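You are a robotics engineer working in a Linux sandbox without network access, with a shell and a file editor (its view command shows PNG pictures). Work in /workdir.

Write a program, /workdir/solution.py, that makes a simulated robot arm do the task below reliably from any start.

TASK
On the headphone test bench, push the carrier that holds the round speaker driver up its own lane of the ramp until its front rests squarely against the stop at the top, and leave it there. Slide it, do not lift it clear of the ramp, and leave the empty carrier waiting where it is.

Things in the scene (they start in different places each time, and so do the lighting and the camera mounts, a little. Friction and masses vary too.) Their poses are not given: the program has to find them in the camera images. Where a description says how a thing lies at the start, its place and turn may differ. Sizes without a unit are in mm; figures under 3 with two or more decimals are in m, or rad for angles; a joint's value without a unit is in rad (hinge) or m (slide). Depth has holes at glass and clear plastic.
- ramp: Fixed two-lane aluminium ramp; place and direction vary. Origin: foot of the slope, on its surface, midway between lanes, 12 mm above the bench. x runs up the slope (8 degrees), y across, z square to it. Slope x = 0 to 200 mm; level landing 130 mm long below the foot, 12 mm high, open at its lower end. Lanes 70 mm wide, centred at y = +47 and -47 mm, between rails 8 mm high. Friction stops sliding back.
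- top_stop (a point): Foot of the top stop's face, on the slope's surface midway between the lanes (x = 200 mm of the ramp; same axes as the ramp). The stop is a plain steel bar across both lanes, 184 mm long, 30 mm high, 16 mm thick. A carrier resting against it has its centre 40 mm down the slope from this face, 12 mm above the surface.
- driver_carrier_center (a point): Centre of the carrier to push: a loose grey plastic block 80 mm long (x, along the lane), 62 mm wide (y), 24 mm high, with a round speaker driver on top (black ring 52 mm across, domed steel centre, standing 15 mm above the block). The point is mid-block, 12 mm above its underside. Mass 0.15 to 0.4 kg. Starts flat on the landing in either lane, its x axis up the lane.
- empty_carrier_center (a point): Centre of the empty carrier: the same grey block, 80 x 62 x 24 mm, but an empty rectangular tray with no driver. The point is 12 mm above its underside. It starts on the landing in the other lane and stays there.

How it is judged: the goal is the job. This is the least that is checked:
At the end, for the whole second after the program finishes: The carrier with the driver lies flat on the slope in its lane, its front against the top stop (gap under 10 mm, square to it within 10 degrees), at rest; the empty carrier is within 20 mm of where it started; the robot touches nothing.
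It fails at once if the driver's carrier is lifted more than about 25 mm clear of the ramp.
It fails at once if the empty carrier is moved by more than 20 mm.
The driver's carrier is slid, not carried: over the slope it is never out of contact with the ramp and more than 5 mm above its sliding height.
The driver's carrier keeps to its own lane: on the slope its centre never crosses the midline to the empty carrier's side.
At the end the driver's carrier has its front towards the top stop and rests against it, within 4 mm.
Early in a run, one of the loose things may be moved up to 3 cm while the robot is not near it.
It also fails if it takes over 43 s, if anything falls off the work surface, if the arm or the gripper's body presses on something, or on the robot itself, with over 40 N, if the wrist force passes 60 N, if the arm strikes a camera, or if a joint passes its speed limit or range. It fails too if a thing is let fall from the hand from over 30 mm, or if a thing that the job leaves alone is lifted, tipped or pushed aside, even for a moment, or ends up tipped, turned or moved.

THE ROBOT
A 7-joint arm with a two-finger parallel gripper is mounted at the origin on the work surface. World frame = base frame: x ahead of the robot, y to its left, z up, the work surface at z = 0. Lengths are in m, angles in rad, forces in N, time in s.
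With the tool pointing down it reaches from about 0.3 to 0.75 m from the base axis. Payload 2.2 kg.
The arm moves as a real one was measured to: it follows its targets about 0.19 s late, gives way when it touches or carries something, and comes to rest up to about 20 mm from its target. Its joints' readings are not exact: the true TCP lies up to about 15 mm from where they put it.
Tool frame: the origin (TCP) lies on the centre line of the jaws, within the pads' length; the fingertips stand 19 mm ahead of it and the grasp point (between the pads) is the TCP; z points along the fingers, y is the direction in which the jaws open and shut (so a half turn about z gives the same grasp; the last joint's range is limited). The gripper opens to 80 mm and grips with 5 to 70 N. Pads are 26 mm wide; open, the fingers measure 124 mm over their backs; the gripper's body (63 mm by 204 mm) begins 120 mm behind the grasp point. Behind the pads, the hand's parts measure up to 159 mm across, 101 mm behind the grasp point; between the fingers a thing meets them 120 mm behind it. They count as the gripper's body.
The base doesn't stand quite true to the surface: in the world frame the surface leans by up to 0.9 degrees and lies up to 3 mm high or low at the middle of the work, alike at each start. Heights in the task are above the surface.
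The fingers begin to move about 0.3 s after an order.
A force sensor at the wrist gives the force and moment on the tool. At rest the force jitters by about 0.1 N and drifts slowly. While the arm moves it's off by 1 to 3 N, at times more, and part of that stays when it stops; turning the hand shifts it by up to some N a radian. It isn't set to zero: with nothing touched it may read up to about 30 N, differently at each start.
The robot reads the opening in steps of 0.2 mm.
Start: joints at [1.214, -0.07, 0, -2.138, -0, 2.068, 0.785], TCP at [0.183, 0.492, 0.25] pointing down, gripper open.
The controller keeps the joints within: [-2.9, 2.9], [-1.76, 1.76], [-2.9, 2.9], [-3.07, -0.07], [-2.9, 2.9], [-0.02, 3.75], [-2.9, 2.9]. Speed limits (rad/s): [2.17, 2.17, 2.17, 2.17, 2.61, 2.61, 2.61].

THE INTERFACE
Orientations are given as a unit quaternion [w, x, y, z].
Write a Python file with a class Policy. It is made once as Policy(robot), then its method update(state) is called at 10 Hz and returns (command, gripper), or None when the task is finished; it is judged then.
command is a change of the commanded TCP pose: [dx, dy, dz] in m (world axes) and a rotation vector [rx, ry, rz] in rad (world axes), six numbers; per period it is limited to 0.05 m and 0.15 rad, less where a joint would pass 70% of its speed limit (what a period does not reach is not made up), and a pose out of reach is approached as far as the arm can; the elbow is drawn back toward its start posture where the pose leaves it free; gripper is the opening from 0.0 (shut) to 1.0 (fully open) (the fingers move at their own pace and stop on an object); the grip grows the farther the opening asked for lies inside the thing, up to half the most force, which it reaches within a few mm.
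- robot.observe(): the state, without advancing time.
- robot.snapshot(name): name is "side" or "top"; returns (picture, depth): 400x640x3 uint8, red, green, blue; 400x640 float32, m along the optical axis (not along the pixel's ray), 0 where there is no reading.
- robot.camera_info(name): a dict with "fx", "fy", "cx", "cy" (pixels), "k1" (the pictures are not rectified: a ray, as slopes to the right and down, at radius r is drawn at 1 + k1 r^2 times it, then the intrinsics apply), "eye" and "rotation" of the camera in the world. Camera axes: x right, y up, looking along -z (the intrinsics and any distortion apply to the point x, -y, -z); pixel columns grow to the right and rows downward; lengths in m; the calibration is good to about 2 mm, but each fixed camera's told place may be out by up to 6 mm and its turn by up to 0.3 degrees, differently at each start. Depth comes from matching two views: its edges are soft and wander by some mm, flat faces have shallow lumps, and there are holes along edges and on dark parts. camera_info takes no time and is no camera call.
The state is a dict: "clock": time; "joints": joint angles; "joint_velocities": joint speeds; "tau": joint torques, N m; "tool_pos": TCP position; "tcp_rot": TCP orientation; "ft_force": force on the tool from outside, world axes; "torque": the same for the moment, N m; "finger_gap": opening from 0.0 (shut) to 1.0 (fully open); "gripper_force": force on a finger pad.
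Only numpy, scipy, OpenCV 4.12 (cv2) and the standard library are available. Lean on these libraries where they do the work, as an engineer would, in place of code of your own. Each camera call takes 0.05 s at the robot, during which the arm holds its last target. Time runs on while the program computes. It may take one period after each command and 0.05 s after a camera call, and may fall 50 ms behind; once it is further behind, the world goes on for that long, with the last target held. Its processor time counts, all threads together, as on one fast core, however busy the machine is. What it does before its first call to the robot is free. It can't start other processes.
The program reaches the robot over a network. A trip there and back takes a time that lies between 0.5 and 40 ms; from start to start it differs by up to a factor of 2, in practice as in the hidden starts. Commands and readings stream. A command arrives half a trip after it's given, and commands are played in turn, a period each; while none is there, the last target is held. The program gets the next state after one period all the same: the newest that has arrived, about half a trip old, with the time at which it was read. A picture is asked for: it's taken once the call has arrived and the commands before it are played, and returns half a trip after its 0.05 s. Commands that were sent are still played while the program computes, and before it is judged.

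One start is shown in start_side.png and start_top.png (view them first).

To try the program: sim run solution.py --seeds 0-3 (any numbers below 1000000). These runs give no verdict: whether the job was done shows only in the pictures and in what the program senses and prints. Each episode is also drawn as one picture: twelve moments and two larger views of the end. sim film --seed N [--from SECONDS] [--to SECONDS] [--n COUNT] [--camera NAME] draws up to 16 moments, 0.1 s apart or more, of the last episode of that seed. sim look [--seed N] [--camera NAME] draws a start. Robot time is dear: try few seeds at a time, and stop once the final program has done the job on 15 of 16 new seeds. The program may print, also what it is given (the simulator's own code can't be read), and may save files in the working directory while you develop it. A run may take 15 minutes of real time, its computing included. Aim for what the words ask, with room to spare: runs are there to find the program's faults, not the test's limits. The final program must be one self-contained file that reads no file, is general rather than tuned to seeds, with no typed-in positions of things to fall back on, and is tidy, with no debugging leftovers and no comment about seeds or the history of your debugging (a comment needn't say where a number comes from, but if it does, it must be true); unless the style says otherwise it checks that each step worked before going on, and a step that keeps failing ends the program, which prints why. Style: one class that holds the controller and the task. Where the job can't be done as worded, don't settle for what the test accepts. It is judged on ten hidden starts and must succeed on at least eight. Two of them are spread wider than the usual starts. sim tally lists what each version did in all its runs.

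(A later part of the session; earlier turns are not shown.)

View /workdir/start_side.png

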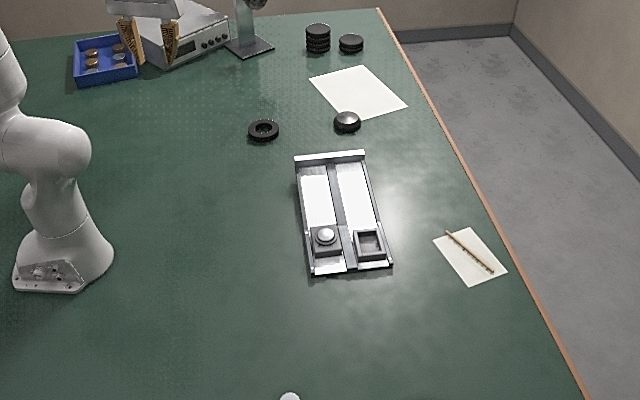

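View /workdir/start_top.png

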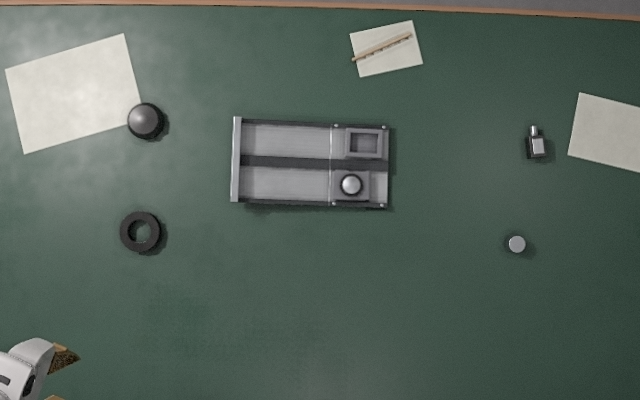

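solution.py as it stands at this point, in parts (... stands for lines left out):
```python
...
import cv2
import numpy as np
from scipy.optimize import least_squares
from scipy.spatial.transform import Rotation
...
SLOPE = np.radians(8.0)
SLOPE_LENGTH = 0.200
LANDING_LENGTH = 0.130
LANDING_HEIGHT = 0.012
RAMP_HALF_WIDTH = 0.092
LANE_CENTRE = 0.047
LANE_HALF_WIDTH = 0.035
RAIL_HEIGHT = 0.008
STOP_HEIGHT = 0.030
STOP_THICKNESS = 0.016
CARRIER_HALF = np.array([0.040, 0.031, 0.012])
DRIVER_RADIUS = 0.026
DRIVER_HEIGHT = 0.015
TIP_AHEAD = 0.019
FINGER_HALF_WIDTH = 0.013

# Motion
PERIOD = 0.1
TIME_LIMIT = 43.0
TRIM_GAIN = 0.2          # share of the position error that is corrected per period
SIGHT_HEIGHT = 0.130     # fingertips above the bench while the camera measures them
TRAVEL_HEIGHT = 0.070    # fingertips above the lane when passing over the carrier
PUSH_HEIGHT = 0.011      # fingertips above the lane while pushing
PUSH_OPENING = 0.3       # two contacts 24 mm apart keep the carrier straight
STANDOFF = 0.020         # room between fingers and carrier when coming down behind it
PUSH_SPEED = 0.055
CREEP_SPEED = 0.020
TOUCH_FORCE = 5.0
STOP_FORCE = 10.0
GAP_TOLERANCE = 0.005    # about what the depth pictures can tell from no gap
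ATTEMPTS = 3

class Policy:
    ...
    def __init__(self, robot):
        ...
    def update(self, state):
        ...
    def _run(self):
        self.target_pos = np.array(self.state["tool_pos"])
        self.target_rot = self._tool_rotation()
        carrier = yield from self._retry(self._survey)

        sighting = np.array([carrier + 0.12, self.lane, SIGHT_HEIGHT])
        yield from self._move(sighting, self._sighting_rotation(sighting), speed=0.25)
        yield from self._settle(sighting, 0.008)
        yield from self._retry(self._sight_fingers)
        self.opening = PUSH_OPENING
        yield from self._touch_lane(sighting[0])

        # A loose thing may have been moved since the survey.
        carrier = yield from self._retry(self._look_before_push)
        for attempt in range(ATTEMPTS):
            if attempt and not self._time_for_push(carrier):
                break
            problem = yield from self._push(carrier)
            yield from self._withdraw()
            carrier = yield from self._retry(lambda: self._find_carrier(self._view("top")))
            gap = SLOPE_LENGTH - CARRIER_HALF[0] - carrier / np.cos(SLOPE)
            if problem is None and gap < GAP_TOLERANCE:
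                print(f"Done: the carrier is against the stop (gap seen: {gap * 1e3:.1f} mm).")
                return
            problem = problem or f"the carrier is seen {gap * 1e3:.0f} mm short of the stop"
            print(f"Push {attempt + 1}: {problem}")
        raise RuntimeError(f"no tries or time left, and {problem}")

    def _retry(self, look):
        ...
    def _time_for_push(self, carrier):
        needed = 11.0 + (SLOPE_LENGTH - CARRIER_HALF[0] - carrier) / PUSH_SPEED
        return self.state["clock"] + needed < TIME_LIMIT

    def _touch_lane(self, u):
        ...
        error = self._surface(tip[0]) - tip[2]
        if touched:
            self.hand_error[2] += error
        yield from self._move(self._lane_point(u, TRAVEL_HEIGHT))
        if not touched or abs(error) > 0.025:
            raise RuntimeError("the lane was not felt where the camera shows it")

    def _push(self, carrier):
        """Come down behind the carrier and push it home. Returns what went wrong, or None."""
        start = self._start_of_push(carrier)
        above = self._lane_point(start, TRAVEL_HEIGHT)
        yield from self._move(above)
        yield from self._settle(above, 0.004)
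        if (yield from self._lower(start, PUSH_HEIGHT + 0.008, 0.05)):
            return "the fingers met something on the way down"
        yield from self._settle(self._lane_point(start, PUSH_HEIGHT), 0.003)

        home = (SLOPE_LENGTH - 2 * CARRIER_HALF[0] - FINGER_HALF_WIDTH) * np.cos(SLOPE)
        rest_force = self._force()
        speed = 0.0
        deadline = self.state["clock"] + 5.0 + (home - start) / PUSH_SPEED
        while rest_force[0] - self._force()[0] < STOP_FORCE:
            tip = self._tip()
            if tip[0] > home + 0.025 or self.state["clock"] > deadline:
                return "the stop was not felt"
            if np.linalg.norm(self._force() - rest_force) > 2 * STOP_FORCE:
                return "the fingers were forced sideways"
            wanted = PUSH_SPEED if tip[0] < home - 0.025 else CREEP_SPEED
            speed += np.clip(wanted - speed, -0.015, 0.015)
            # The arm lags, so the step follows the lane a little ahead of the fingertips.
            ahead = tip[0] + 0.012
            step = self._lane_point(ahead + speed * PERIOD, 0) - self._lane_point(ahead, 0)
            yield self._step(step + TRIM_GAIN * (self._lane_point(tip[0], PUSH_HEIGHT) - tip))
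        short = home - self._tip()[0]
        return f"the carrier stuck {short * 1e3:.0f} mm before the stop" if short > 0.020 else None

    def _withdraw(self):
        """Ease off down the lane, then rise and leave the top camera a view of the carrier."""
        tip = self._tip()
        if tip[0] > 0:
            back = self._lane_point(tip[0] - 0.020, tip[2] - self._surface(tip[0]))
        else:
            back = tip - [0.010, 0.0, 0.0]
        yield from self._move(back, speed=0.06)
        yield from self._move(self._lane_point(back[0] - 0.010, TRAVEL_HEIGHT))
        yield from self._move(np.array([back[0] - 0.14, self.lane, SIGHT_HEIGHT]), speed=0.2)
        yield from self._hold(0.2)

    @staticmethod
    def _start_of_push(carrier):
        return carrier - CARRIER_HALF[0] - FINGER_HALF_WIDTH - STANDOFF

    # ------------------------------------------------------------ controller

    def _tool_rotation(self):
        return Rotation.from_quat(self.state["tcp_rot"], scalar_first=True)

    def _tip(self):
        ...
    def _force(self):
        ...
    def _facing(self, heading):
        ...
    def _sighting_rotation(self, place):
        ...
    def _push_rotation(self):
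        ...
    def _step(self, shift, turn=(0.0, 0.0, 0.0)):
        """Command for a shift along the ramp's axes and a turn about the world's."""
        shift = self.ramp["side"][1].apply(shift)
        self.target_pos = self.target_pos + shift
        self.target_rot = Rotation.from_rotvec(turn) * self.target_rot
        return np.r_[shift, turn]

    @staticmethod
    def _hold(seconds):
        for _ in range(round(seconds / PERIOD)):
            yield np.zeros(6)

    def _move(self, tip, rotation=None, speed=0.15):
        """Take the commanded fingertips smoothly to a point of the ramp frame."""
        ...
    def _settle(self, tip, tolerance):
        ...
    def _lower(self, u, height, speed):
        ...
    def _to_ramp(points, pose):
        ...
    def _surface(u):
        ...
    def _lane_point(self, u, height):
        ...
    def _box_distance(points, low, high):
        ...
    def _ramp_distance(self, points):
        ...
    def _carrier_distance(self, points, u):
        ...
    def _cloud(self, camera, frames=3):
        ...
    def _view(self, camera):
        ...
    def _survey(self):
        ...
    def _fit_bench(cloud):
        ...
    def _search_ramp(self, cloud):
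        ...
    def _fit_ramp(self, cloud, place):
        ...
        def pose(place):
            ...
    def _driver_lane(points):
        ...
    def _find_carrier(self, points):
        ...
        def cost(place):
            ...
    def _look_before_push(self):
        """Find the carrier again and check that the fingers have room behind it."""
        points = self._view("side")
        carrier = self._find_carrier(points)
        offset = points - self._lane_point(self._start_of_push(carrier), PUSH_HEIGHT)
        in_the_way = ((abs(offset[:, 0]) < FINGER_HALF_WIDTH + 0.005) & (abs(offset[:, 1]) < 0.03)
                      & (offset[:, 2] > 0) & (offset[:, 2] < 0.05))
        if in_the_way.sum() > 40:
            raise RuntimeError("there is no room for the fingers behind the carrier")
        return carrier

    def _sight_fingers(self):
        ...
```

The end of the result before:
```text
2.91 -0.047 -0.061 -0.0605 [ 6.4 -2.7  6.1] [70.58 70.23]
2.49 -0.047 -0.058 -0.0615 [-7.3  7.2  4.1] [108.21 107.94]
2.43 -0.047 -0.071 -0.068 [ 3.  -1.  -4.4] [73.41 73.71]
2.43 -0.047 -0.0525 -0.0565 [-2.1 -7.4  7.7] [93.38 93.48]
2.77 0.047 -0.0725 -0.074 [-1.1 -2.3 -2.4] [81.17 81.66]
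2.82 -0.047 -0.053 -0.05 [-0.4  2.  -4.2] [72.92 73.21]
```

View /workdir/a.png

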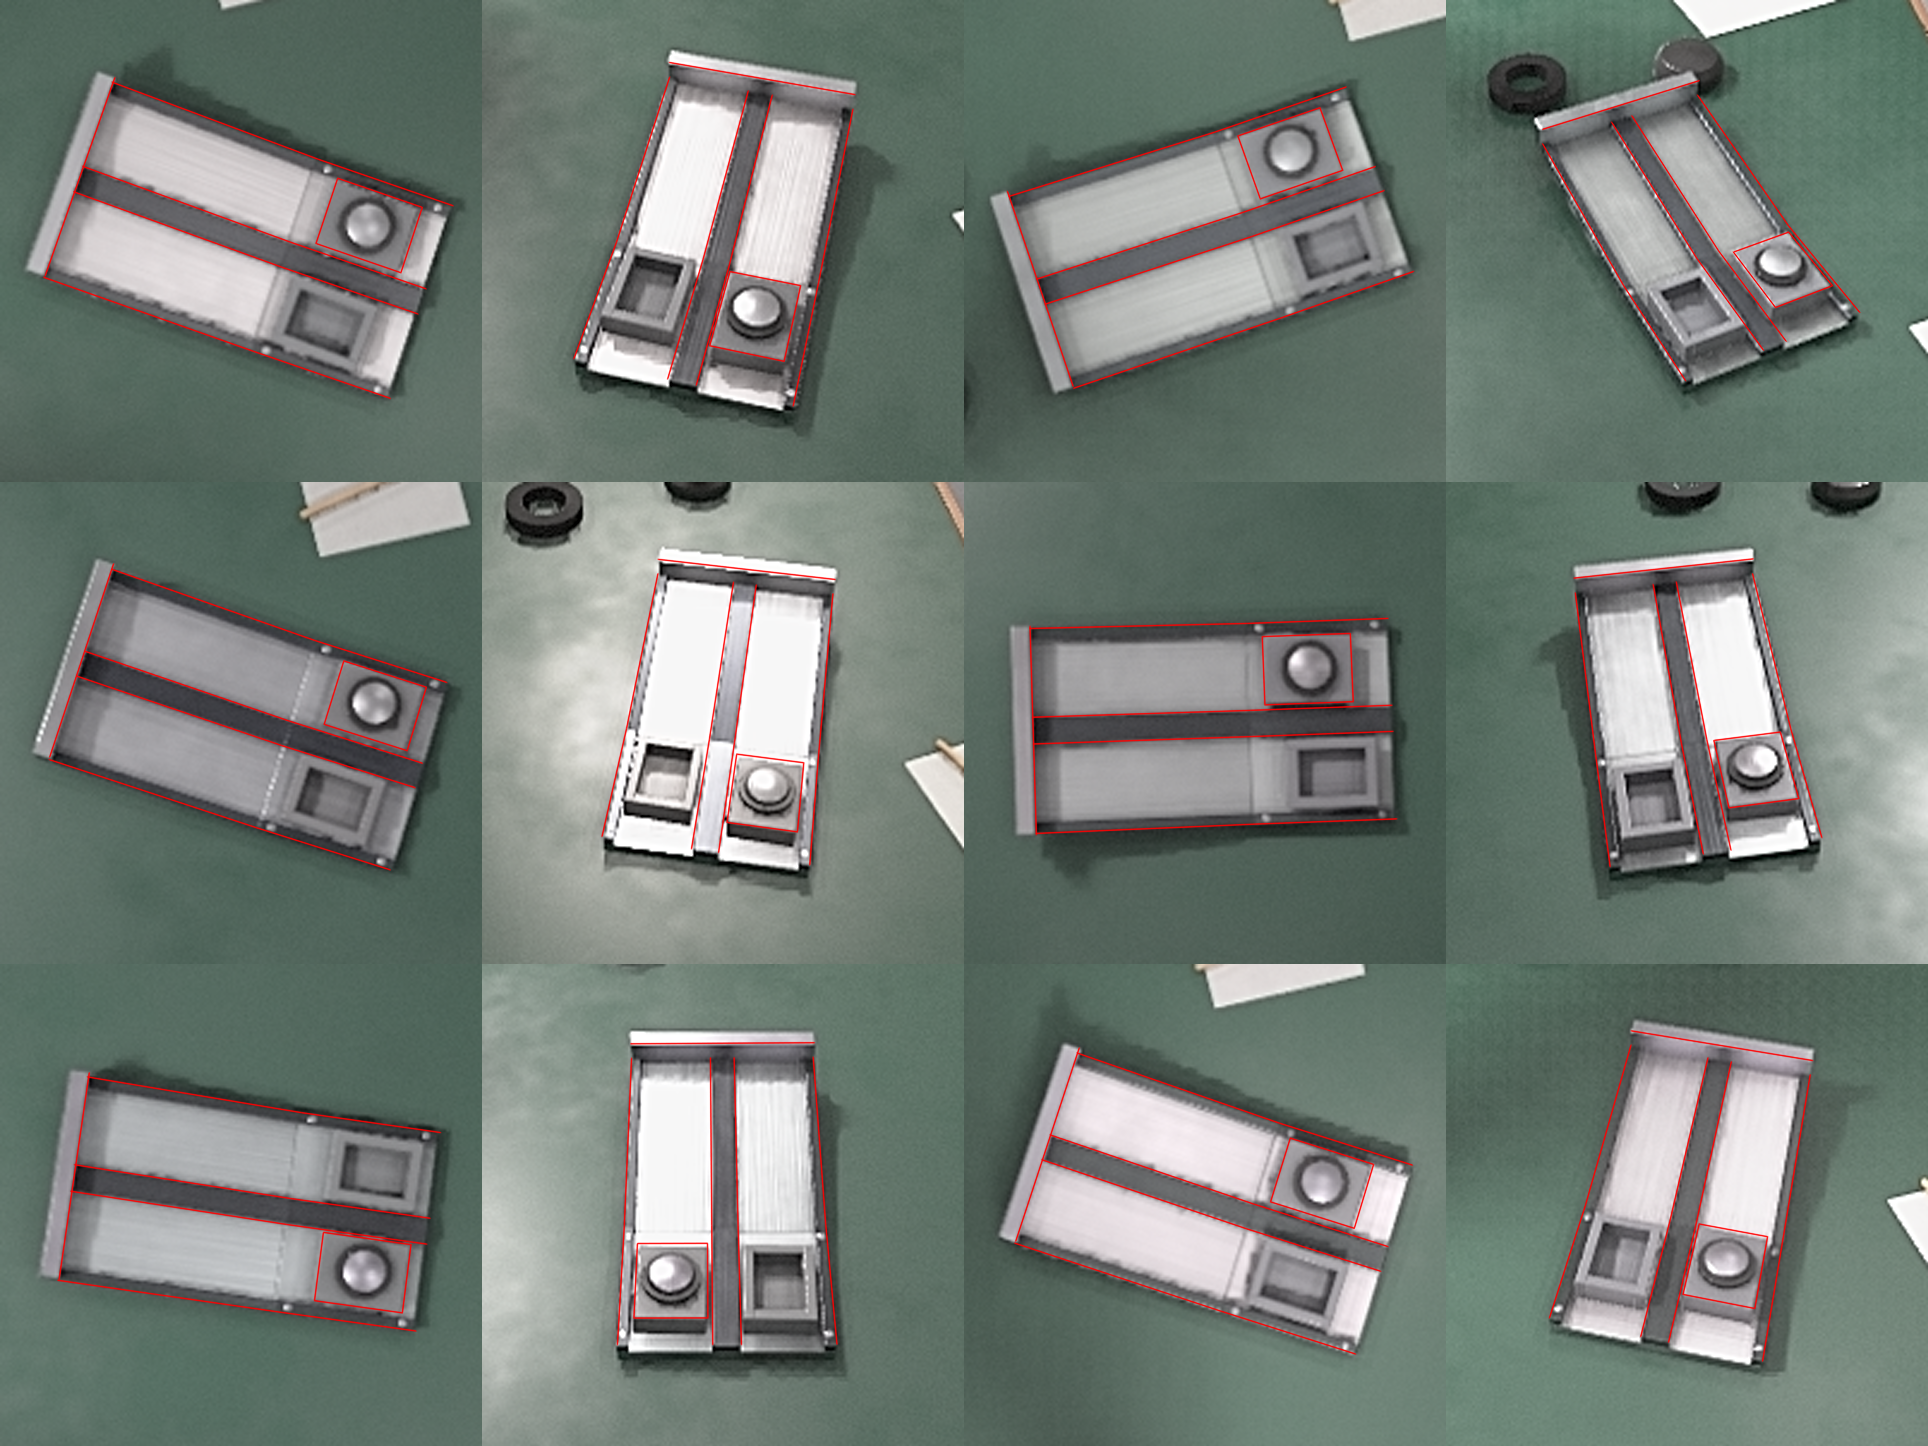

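```bash
cd /workdir; cat > tail.py <<'E'

import pickle,os
Base=Policy
class Policy(Base):
    log=[]
    def update(s,st):
        o=Base.update(s,st)
        if 'side' in s.ramp:
            g=s.task;names=[]
            while g is not None and hasattr(g,'gi_code'): names.append(g.gi_code.co_name);g=g.gi_yieldfrom
            s.log.append((st['clock'],'/'.join(names[1:]),s._tip()-[0,s.lane,s._surface(s._tip()[0])],s._force(),st['joints']))
        if o is None:
            print('hand',(s.hand_error*1e3).round(1),'lane',s.lane,s.ramp['side'][0].round(3),np.degrees(s.ramp['side'][1].as_rotvec()[2]).round())
            n=os.getpid();print('log',n)
            pickle.dump((s.log,s.ramp,s.lane,{c:(s.robot.snapshot(c),s.robot.camera_info(c)) for c in('top','side')}),open(f'data/r_{n}.pkl','wb'))
        return o
E
cat > lg.py <<'E'
import pickle,sys,numpy as np
np.set_printoptions(suppress=True)
L=pickle.load(open(f'data/r_{sys.argv[1]}.pkl','rb'))[0]
for t,n,p,f,q in L[35::2]: print(f'{t:5.1f} {n:22s}',(p*1e3).round(1),(f-L[0][3]).round(1))
E
cat solution.py tail.py > dbg.py; sim run dbg.py --seeds 0-1; python lg.py $(ls -t data/r_* | head -1 | tr -dc 0-9)
```

```text
seed 0: ran (24.1 s, 0.32 s of it while the program computed)
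  peaks (forces smoothed over 0.04 s; joint_speed as a share of its limit): {'wrist_N': 11.71, 'joint_speed': 0.32}
  printed:
    Done: the carrier is against the stop (gap seen: 1.0 mm).
    hand [ 7.1  7.5 -9.4] lane -0.047 [ 0.576 -0.11  -0.007] 70.0
    log 5862
seed 1: ran (22.91 s, 0.23 s of it while the program computed)
  peaks (forces smoothed over 0.04 s; joint_speed as a share of its limit): {'wrist_N': 11.19, 'joint_speed': 0.29}
  printed:
    Done: the carrier is against the stop (gap seen: -1.6 mm).
    hand [  7.5   0.2 -13. ] lane -0.047 [ 0.636  0.043 -0.01 ] 108.0
    log 5863
seed 0 drawn, picture: /workdir/pics/film_10_0.png
seed 1 drawn, picture: /workdir/pics/film_10_1.png
2 run
  4.2 _settle/_hold          [ 56.8   6.7 108. ] [-0.4 -0.2 -0.1]
  4.6 _touch_lane/_move      [ 68.4  12.6 106. ] [-0.  0.  0.]
  4.8 _touch_lane/_move      [ 68.5  13.3 104. ] [-0.1  0.5  0.1]
  5.0 _touch_lane/_move      [64.4 13.4 91.9] [ 0.3 -0.8  1.4]
  5.2 _touch_lane/_move      [61.  10.  65.8] [-1.8 -0.4 -0.8]
  5.4 _touch_lane/_settle/_hold [56.9  7.9 39.9] [ 0.3  0.4 -0.6]
  5.6 _touch_lane/_settle/_hold [55.2  6.6 28.7] [-0.3  0.4 -0.3]
  5.8 _touch_lane/_settle    [57.8  5.9 27.8] [-0.3 -0.1  0.1]
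  6.0 _touch_lane/_settle    [60.3  5.9 27.3] [0.2 0.1 0.4]
  6.2 _touch_lane/_settle    [61.6  5.3 27.5] [0.  0.3 0.2]
  6.4 _touch_lane/_lower     [61.4  2.9 29.3] [-0.   0.1  0. ]
  6.6 _touch_lane/_lower     [60.3  1.3 30.5] [-0.   0.2  0.1]
  6.8 _touch_lane/_lower     [59.4  1.9 28.4] [-0.2  0.6  0.1]
  7.0 _touch_lane/_lower     [58.8  1.9 22.6] [0.1 0.3 0.3]
  7.2 _touch_lane/_lower     [58.6  1.8 15.9] [0.4 0.5 0.4]
  7.4 _touch_lane/_lower     [58.6  1.4 10. ] [0.  0.5 2. ]
  7.6 _touch_lane/_hold      [58.7  0.7  9.6] [-0.3  1.5  5.3]
  7.8 _touch_lane/_move      [58.7  0.7 -0. ] [-0.2  2.1  6.3]
  8.0 _touch_lane/_move      [58.7  0.5  0.2] [-0.7  2.6  4.2]
  8.2 _touch_lane/_move      [59.6 -2.9  3.9] [ 0.3  0.4 -0.7]
  8.4 _touch_lane/_move      [62.  -6.  23.7] [-0.4  0.6  0.4]
  8.6 _push/_move            [63.5 -5.  52.1] [ 0.2  0.1 -0.4]
  9.0 _push/_move            [63.  -3.2 66.3] [-0.4 -0.1  0.3]
  9.2 _push/_move            [56.1 -3.3 66. ] [0.6 0.2 0.2]
  9.4 _push/_move            [36.  -4.7 66.5] [0.5 0.3 0.4]
  9.6 _push/_move            [ 4.  -6.2 68.5] [ 0.5 -0.6 -0.3]
  9.8 _push/_move            [-34.3  -6.3  67.5] [ 0.4 -0.1 -0.2]
 10.0 _push/_move            [-72.3  -5.3  66.6] [ 0.   1.9 -0.4]
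 10.2 _push/_move            [-103.5   -2.9   66. ] [ 0.3  0.7 -0. ]
 10.4 _push/_settle/_hold    [-123.4   -0.6   65.6] [-0.5  0.1 -0.3]
 10.6 _push/_settle/_hold    [-130.4    0.4   65.5] [-0.4  0.3  0.2]
 10.8 _push/_settle          [-130.3    0.4   65.5] [0.  0.2 0.2]
 11.0 _push/_settle          [-129.9    0.3   65.5] [-0.   0.   0.1]
 11.2 _push/_settle          [-130.2    0.4   65.6] [-0.1  0.6 -0.4]
 11.4 _push/_lower           [-131.4    0.1   66.8] [-0.4  0.3 -0.3]
 11.6 _push/_lower           [-132.4   -0.2   67.9] [ 0.2  0.3 -0.4]
 11.8 _push/_lower           [-132.6    0.4   66.6] [-0.1 -0.1  0.7]
 12.0 _push/_lower           [-132.1    3.7   58.7] [-0.5 -0.3 -0.1]
 12.2 _push/_lower           [-132.2    4.8   48.4] [-0.1 -0.  -0.5]
 12.4 _push/_lower           [-132.5    4.2   37.9] [ 0.1  0.4 -0.3]
 12.6 _push/_lower           [-132.7    3.6   27.8] [0.8 0.3 0.2]
 12.8 _push/_settle/_hold    [-132.8    3.2   17.7] [ 0.4  0.1 -0.4]
 13.0 _push/_settle          [-132.8    3.4   11.2] [-0.1 -0.3  0. ]
 13.2 _push/_settle          [-132.8    3.1   11.1] [0.1 0.1 0.2]
 13.4 _push                  [-132.9    2.4   11.7] [ 0.1  0.3 -0. ]
 13.6 _push                  [-131.4    1.5   12.3] [-0.4  0.  -0.2]
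 13.8 _push                  [-124.7    0.9   12.2] [-0.3  0.3  0.7]
 14.0 _push                  [-115.1   -0.3   11.8] [-0.5  1.2  1.6]
 14.2 _push                  [-106.4   -1.6   11.8] [-0.6  0.6  0.6]
 14.4 _push                  [-95.5  -2.7  11.7] [-1.4 -0.1  0.8]
 14.6 _push                  [-84.8  -3.7  11.7] [-1.2  0.1  0.6]
 14.8 _push                  [-74.2  -4.1  11.3] [-1.  -0.2  1.5]
 15.0 _push                  [-63.3  -3.7  10.1] [-0.8  0.6  0.5]
 15.2 _push                  [-52.3  -2.8   8.8] [-0.7  0.3  0.9]
 15.4 _push                  [-41.2  -2.1   8. ] [-1.5 -0.4  0.6]
 15.6 _push                  [-30.2  -1.6   7.8] [-1.7 -0.1  0.9]
 15.8 _push                  [-19.   -1.1   7.9] [-0.4  0.1 -0.3]
 16.0 _push                  [-8.7 -0.7  8.4] [-0.9  0.3  0.3]
 16.2 _push                  [ 1.5 -0.2  9.6] [-1.4  0.1  0.3]
 16.4 _push                  [12.9  0.7  9.6] [-1.9  0.2 -0.3]
 16.6 _push                  [24.   1.7  9.6] [-1.3  0.1 -0.5]
 16.8 _push                  [34.5  2.9  9.7] [-1.2 -0.1 -0.2]
 17.0 _push                  [45.   3.3 10.1] [-1.2  0.4 -0.6]
 17.2 _push                  [56.   2.7 10.8] [-0.8  0.2 -0.4]
 17.4 _push                  [66.9  1.5 12.2] [-1.3  0.1 -1.4]
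 17.6 _push                  [77.7  0.8 13.3] [-0.4  0.7 -1.6]
 17.8 _push                  [88.3  0.6 14.2] [-0.6  0.4 -1. ]
 18.0 _push                  [97.6  0.8 14.5] [-0.5  0.8  0.3]
 18.2 _push                  [102.1   0.2  14.4] [-1.3  0.2 -0.2]
 18.4 _push                  [103.3  -0.2  14. ] [-3.   0.8  1.2]
 18.6 _push                  [103.5  -0.3  13.6] [-4.7  1.   2.1]
 18.8 _push                  [103.8  -0.2  13.6] [-6.3  1.3  2.1]
 19.0 _push                  [104.   -0.   13.6] [-8.   1.4  2.4]
 19.2 _push                  [104.2   0.1  13.6] [-8.7  1.7  3. ]
 19.4 _withdraw/_move        [104.3   0.1  13.7] [-10.4   2.3   3.2]
 19.6 _withdraw/_move        [104.4   0.2  13.7] [-10.4   1.8   3.8]
 19.8 _withdraw/_move        [104.1   0.1  13.7] [-8.1  1.7  3.3]
 20.0 _withdraw/_move        [103.8   0.1  13.5] [-4.2  0.2  1.8]
 20.2 _withdraw/_move        [103.3   0.4  12.7] [ 0.2 -0.2  0.6]
 20.4 _withdraw/_move        [98.6  1.3 11.3] [ 0.2 -0.2  0.1]
 20.6 _withdraw/_move        [89.3  1.3 10.6] [-0.  -0.1  0.1]
 20.8 _withdraw/_move        [85.3  1.1 10.5] [-0.1  0.3  0.2]
 21.0 _withdraw/_move        [85.1 -1.3 16.1] [-0.1 -0.8 -1.1]
 21.2 _withdraw/_move        [81.5 -3.2 37. ] [-0.4 -0.2  0. ]
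 21.4 _withdraw/_move        [77.2 -2.9 59.8] [0.  0.6 0.8]
 21.6 _withdraw/_move        [72.6 -2.7 67.6] [ 1.5  0.6 -0. ]
 21.8 _withdraw/_move        [50.4 -4.7 73.7] [ 2.1  0.3 -0.4]
 22.0 _withdraw/_move        [ 9.5 -7.3 89.8] [-0.4  0.5  0.7]
 22.2 _withdraw/_move        [-31.3  -7.  103.8] [-0.5  0.1 -0.5]
 22.4 _withdraw/_hold        [-54.7  -5.4 111.5] [0.2 0.5 0.4]
```

View /workdir/pics/film_10_0.png

```bash
cd /workdir; python lg.py 5862 | sed -n '1,200p' | awk 'NR%2'; sim film --seed 1 --from 12.5 --to 22 --n 12
```

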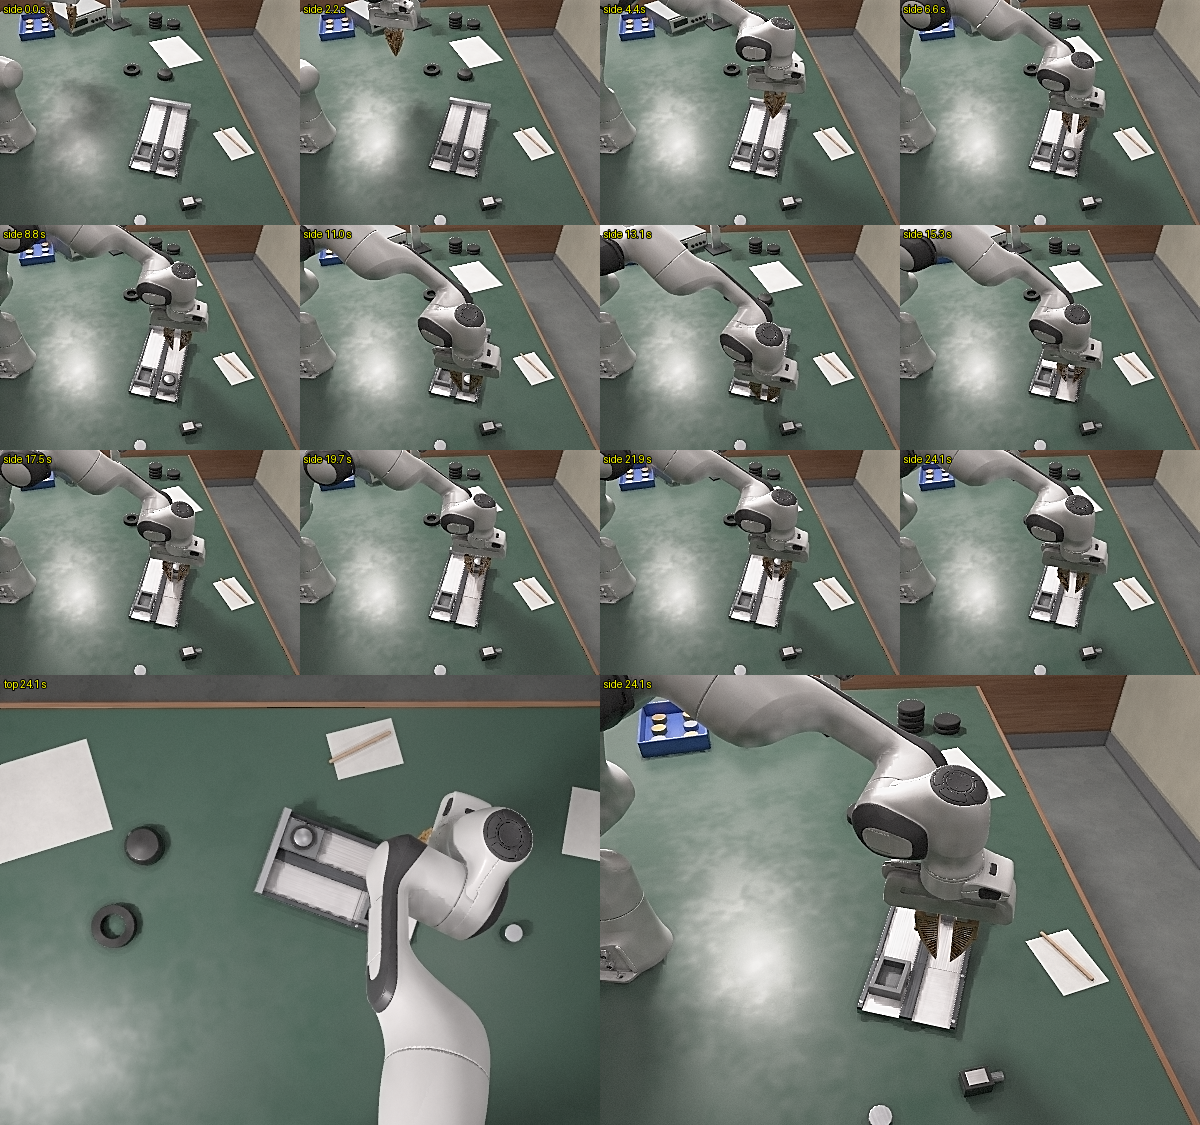

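```text
  4.2 _settle/_hold          [ 56.8   6.7 108. ] [-0.4 -0.2 -0.1]
  4.8 _touch_lane/_move      [ 68.5  13.3 104. ] [-0.1  0.5  0.1]
  5.2 _touch_lane/_move      [61.  10.  65.8] [-1.8 -0.4 -0.8]
  5.6 _touch_lane/_settle/_hold [55.2  6.6 28.7] [-0.3  0.4 -0.3]
  6.0 _touch_lane/_settle    [60.3  5.9 27.3] [0.2 0.1 0.4]
  6.4 _touch_lane/_lower     [61.4  2.9 29.3] [-0.   0.1  0. ]
  6.8 _touch_lane/_lower     [59.4  1.9 28.4] [-0.2  0.6  0.1]
  7.2 _touch_lane/_lower     [58.6  1.8 15.9] [0.4 0.5 0.4]
  7.6 _touch_lane/_hold      [58.7  0.7  9.6] [-0.3  1.5  5.3]
  8.0 _touch_lane/_move      [58.7  0.5  0.2] [-0.7  2.6  4.2]
  8.4 _touch_lane/_move      [62.  -6.  23.7] [-0.4  0.6  0.4]
  9.0 _push/_move            [63.  -3.2 66.3] [-0.4 -0.1  0.3]
  9.4 _push/_move            [36.  -4.7 66.5] [0.5 0.3 0.4]
  9.8 _push/_move            [-34.3  -6.3  67.5] [ 0.4 -0.1 -0.2]
 10.2 _push/_move            [-103.5   -2.9   66. ] [ 0.3  0.7 -0. ]
 10.6 _push/_settle/_hold    [-130.4    0.4   65.5] [-0.4  0.3  0.2]
 11.0 _push/_settle          [-129.9    0.3   65.5] [-0.   0.   0.1]
 11.4 _push/_lower           [-131.4    0.1   66.8] [-0.4  0.3 -0.3]
 11.8 _push/_lower           [-132.6    0.4   66.6] [-0.1 -0.1  0.7]
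 12.2 _push/_lower           [-132.2    4.8   48.4] [-0.1 -0.  -0.5]
 12.6 _push/_lower           [-132.7    3.6   27.8] [0.8 0.3 0.2]
 13.0 _push/_settle          [-132.8    3.4   11.2] [-0.1 -0.3  0. ]
 13.4 _push                  [-132.9    2.4   11.7] [ 0.1  0.3 -0. ]
 13.8 _push                  [-124.7    0.9   12.2] [-0.3  0.3  0.7]
 14.2 _push                  [-106.4   -1.6   11.8] [-0.6  0.6  0.6]
 14.6 _push                  [-84.8  -3.7  11.7] [-1.2  0.1  0.6]
 15.0 _push                  [-63.3  -3.7  10.1] [-0.8  0.6  0.5]
 15.4 _push                  [-41.2  -2.1   8. ] [-1.5 -0.4  0.6]
 15.8 _push                  [-19.   -1.1   7.9] [-0.4  0.1 -0.3]
 16.2 _push                  [ 1.5 -0.2  9.6] [-1.4  0.1  0.3]
 16.6 _push                  [24.   1.7  9.6] [-1.3  0.1 -0.5]
 17.0 _push                  [45.   3.3 10.1] [-1.2  0.4 -0.6]
 17.4 _push                  [66.9  1.5 12.2] [-1.3  0.1 -1.4]
 17.8 _push                  [88.3  0.6 14.2] [-0.6  0.4 -1. ]
 18.2 _push                  [102.1   0.2  14.4] [-1.3  0.2 -0.2]
 18.6 _push                  [103.5  -0.3  13.6] [-4.7  1.   2.1]
 19.0 _push                  [104.   -0.   13.6] [-8.   1.4  2.4]
 19.4 _withdraw/_move        [104.3   0.1  13.7] [-10.4   2.3   3.2]
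 19.8 _withdraw/_move        [104.1   0.1  13.7] [-8.1  1.7  3.3]
 20.2 _withdraw/_move        [103.3   0.4  12.7] [ 0.2 -0.2  0.6]
 20.6 _withdraw/_move        [89.3  1.3 10.6] [-0.  -0.1  0.1]
 21.0 _withdraw/_move        [85.1 -1.3 16.1] [-0.1 -0.8 -1.1]
 21.4 _withdraw/_move        [77.2 -2.9 59.8] [0.  0.6 0.8]
 21.8 _withdraw/_move        [50.4 -4.7 73.7] [ 2.1  0.3 -0.4]
 22.2 _withdraw/_move        [-31.3  -7.  103.8] [-0.5  0.1 -0.5]
picture: /workdir/pics/part_0_1.png
```

View /workdir/pics/part_0_1.png

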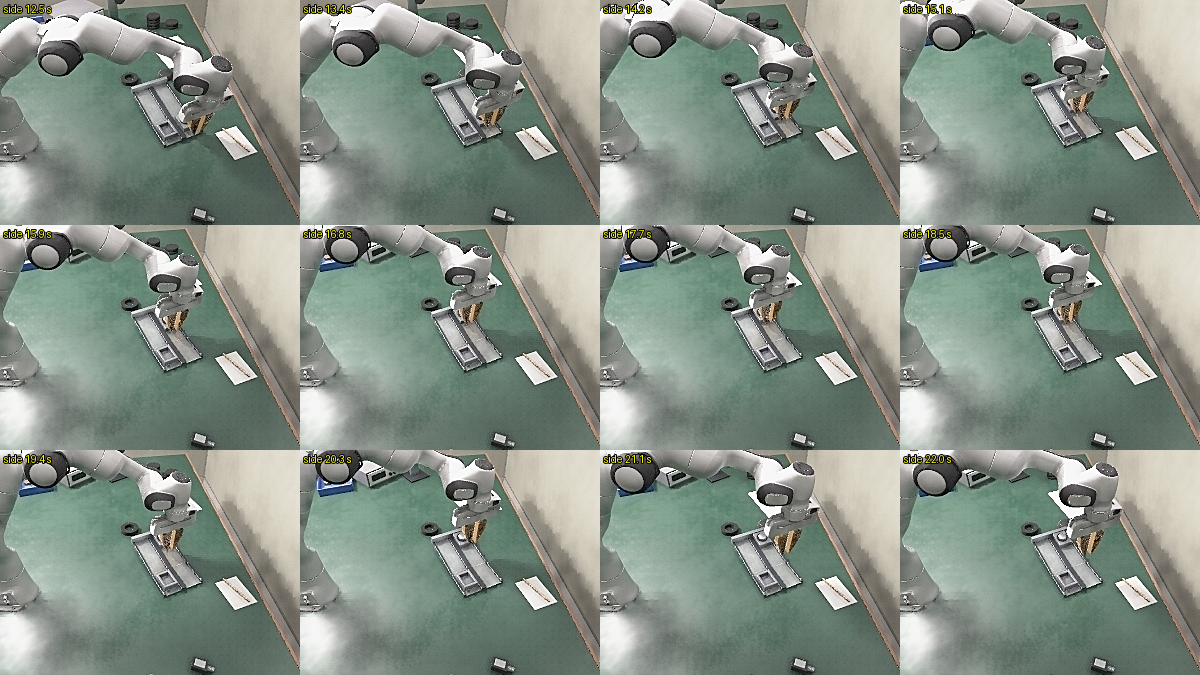

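```bash
cd /workdir; python - <<'E'
s=open('solution.py').read()
a=s.index("    def _push(self, carrier):");b=s.index("    @staticmethod\n    def _start_of_push")
s=s[:a]+'''    def _push(self, carrier):
        """Come down behind the carrier, push and withdraw. Returns what went wrong, or None."""
        u = self._start_of_push(carrier)
        above = self._lane_point(u, TRAVEL_HEIGHT)
        yield from self._move(above)
        yield from self._settle(above, 0.006)
        if (yield from self._lower(u, PUSH_HEIGHTS[0] + 0.008, 0.05)):
            problem = "the fingers met something on the way down"
        else:
            yield from self._settle(self._push_point(u), 0.003)
            problem = yield from self._slide_home()
            u = self._tip()[0] - STANDOFF
            yield from self._move(self._push_point(u), speed=0.06)
        yield from self._move(self._lane_point(u - 0.010, TRAVEL_HEIGHT))
        # Back far enough for the top camera to see the carrier.
        yield from self._move(np.array([u - 0.14, self.lane, SIGHT_HEIGHT]), speed=0.2)
        yield from self._hold(0.2)
        return problem

    def _slide_home(self):
        """Follow the lane until the wrist feels the stop. Returns what went wrong, or None."""
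        rest_force = self._force()
        speed, last_error = 0.0, np.zeros(3)
        deadline = self.state["clock"] + 5.0 + (HOME - self._tip()[0]) / PUSH_SPEED
        while rest_force[0] - self._force()[0] < STOP_FORCE:
            tip = self._tip()
            if tip[0] > HOME + 0.025 or self.state["clock"] > min(deadline, TIME_LIMIT - 4.5):
                return "the stop was not felt"
            if np.linalg.norm(self._force() - rest_force) > 2 * STOP_FORCE:
                return "the fingers were forced sideways"
            wanted = PUSH_SPEED if tip[0] < HOME - 0.025 else CREEP_SPEED
            speed += np.clip(wanted - speed, -0.015, 0.015)
            # The arm lags, so the step follows the lane a little ahead of the fingertips.
            ahead = tip[0] + 0.012
            step = self._push_point(ahead + speed * PERIOD) - self._push_point(ahead)
            error = self._push_point(tip[0]) - tip
            yield self._step(step + TRIM_GAIN * error + TRACK_GAIN * (error - last_error))
            last_error = error
        short = HOME - self._tip()[0]
        return f"the carrier stuck {short * 1e3:.0f} mm before the stop" if short > 0.020 else None

    def _push_point(self, u):
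        """The fingertips sink as they go, so that their friction holds the carrier down."""
        return self._lane_point(u, np.interp(u, [-LANDING_LENGTH, HOME], PUSH_HEIGHTS))

'''+s[b:]
s=s.replace("            yield from self._withdraw()\n","")
s=s.replace("PUSH_HEIGHT = 0.011      # fingertips above the lane while pushing\n","PUSH_HEIGHTS = (0.014, 0.009)   # fingertips above the lane at its lower and upper end\n")
s=s.replace("SIGHT_HEIGHT = 0.130 ","TRACK_GAIN = 0.6         # proportional gain on the error across the lane while pushing\nSIGHT_HEIGHT = 0.130 ")
s=s.replace("FINGER_HALF_WIDTH = 0.013\n","FINGER_HALF_WIDTH = 0.013\n# u of the fingertips when the carrier meets the stop\nHOME = (SLOPE_LENGTH - 2 * CARRIER_HALF[0] - FINGER_HALF_WIDTH) * np.cos(SLOPE)\n")
s=s.replace("self._lane_point(self._start_of_push(carrier), PUSH_HEIGHT)","self._push_point(self._start_of_push(carrier))")
s=s.replace("needed = 11.0","needed = 14.0").replace("PUSH_SPEED = 0.055","PUSH_SPEED = 0.050")
open('solution.py','w').write(s)
E
cat solution.py tail.py > dbg.py
cat dbg.py - > fault.py <<'E'
    n=0
    def _slide_home(s):
        s.n+=1
        for o in Base._slide_home(s):
            if s.n==1 and s._tip()[0]>0.04: return "injected fault"
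            yield o
E
sed -i 's/for o in Base._slide_home(s):/if s.n>1: return (yield from Base._slide_home(s))\n        for o in Base._slide_home(s):/' fault.py
sim run dbg.py --seeds 2-3; sim run fault.py --seeds 4
cat > sm.py <<'E'
import pickle,glob,os,sys,numpy as np,cv2
np.set_printoptions(suppress=True)
from scipy.spatial.transform import Rotation
def proj(p,i):
    q=(p-i['eye'])@Rotation.from_quat(i['rotation'],scalar_first=True).as_matrix()
    x,y=q[:,0]/-q[:,2],q[:,1]/q[:,2];k=1+i['k1']*(x*x+y*y)
    return np.c_[i['fx']*x*k+i['cx'],i['fy']*y*k+i['cy']]
ims=[]
for f in sorted(glob.glob('data/r_*'),key=os.path.getmtime)[-int(sys.argv[1]):]:
    L,ramp,lane,S=pickle.load(open(f,'rb'))
    P=np.array([l[2] for l in L if 'slide' in l[1]])*1e3;F=np.array([l[3] for l in L if 'slide' in l[1]]);F-=F[0]
    h=P[:,2];m=P[:,0]<90
    print(f,'v',P[:,1].min().round(1),P[:,1].max().round(1),'h',h.min().round(1),h.max().round(1),'rise',(h-np.minimum.accumulate(h)).max().round(1),'end',P[-1].round(1),'Fslide',abs(F[m]).max(0).round(1),'Fend',F[-1].round(1))
    (im,d),i=S['top'];o,r=ramp['top'];u,v=np.meshgrid(np.arange(.08,.23,.0004),np.arange(.1,-.1,-.0005*.8))
    px=proj(o+r.apply(np.c_[u.ravel(),v.ravel(),.036+u.ravel()*.14]),i).astype(np.float32)
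    ims.append(cv2.remap(im[:,:,::-1].copy(),px[:,0].reshape(u.shape),px[:,1].reshape(u.shape),cv2.INTER_CUBIC))
while len(ims)%4: ims.append(ims[0]*0)
cv2.imwrite('a.png',np.vstack([np.hstack(ims[k:k+4]) for k in range(0,len(ims),4)]))
E
python sm.py 3
```

View /workdir/a.png

```text
seed 2: ran (24.5 s, 0.29 s of it while the program computed)
  peaks (forces smoothed over 0.04 s; joint_speed as a share of its limit): {'wrist_N': 10.86, 'joint_speed': 0.29}
  printed:
    Done: the carrier is against the stop (gap seen: 1.0 mm).
    hand [ 9.8  1.  -2.2] lane -0.047 [ 0.642 -0.026  0.   ] 74.0
    log 8423
seed 3: ran (23.14 s, 0.35 s of it while the program computed)
  peaks (forces smoothed over 0.04 s; joint_speed as a share of its limit): {'wrist_N': 10.81, 'joint_speed': 0.33}
  printed:
    Done: the carrier is against the stop (gap seen: 1.5 mm).
    hand [  9.2   3.2 -10.9] lane -0.047 [ 0.499 -0.011 -0.008] 93.0
    log 8424
seed 2 drawn, picture: /workdir/pics/film_12_2.png
seed 3 drawn, picture: /workdir/pics/film_12_3.png
2 run
seed 4: ran (32.14 s, 0.31 s of it while the program computed)
  peaks (forces smoothed over 0.04 s; joint_speed as a share of its limit): {'wrist_N': 11.2, 'joint_speed': 0.31}
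  printed:
    Push 1: injected fault
    Done: the carrier is against the stop (gap seen: 0.4 mm).
    hand [ 0.8  8.3 -5.6] lane -0.047 [ 0.603 -0.096 -0.003] 73.0
    log 10903
seed 4 drawn, picture: /workdir/pics/film_13_4.png
1 run
data/r_8424.pkl v -6.0 0.5 h 9.0 12.8 rise 3.4 end [105.7   0.5   9.2] Fslide [2.3 1.2 1.7] Fend [-9.7 -0.   0.7]
data/r_8423.pkl v -1.5 1.7 h 8.9 16.4 rise 0.9 end [105.1   0.4   9.5] Fslide [1.7 1.2 2. ] Fend [-9.8  1.   0.7]
data/r_10903.pkl v -3.3 2.2 h 7.7 15.9 rise 2.8 end [102.2  -0.4  10.2] Fslide [2.1 0.8 1.4] Fend [-9.3  1.6  1.4]
```

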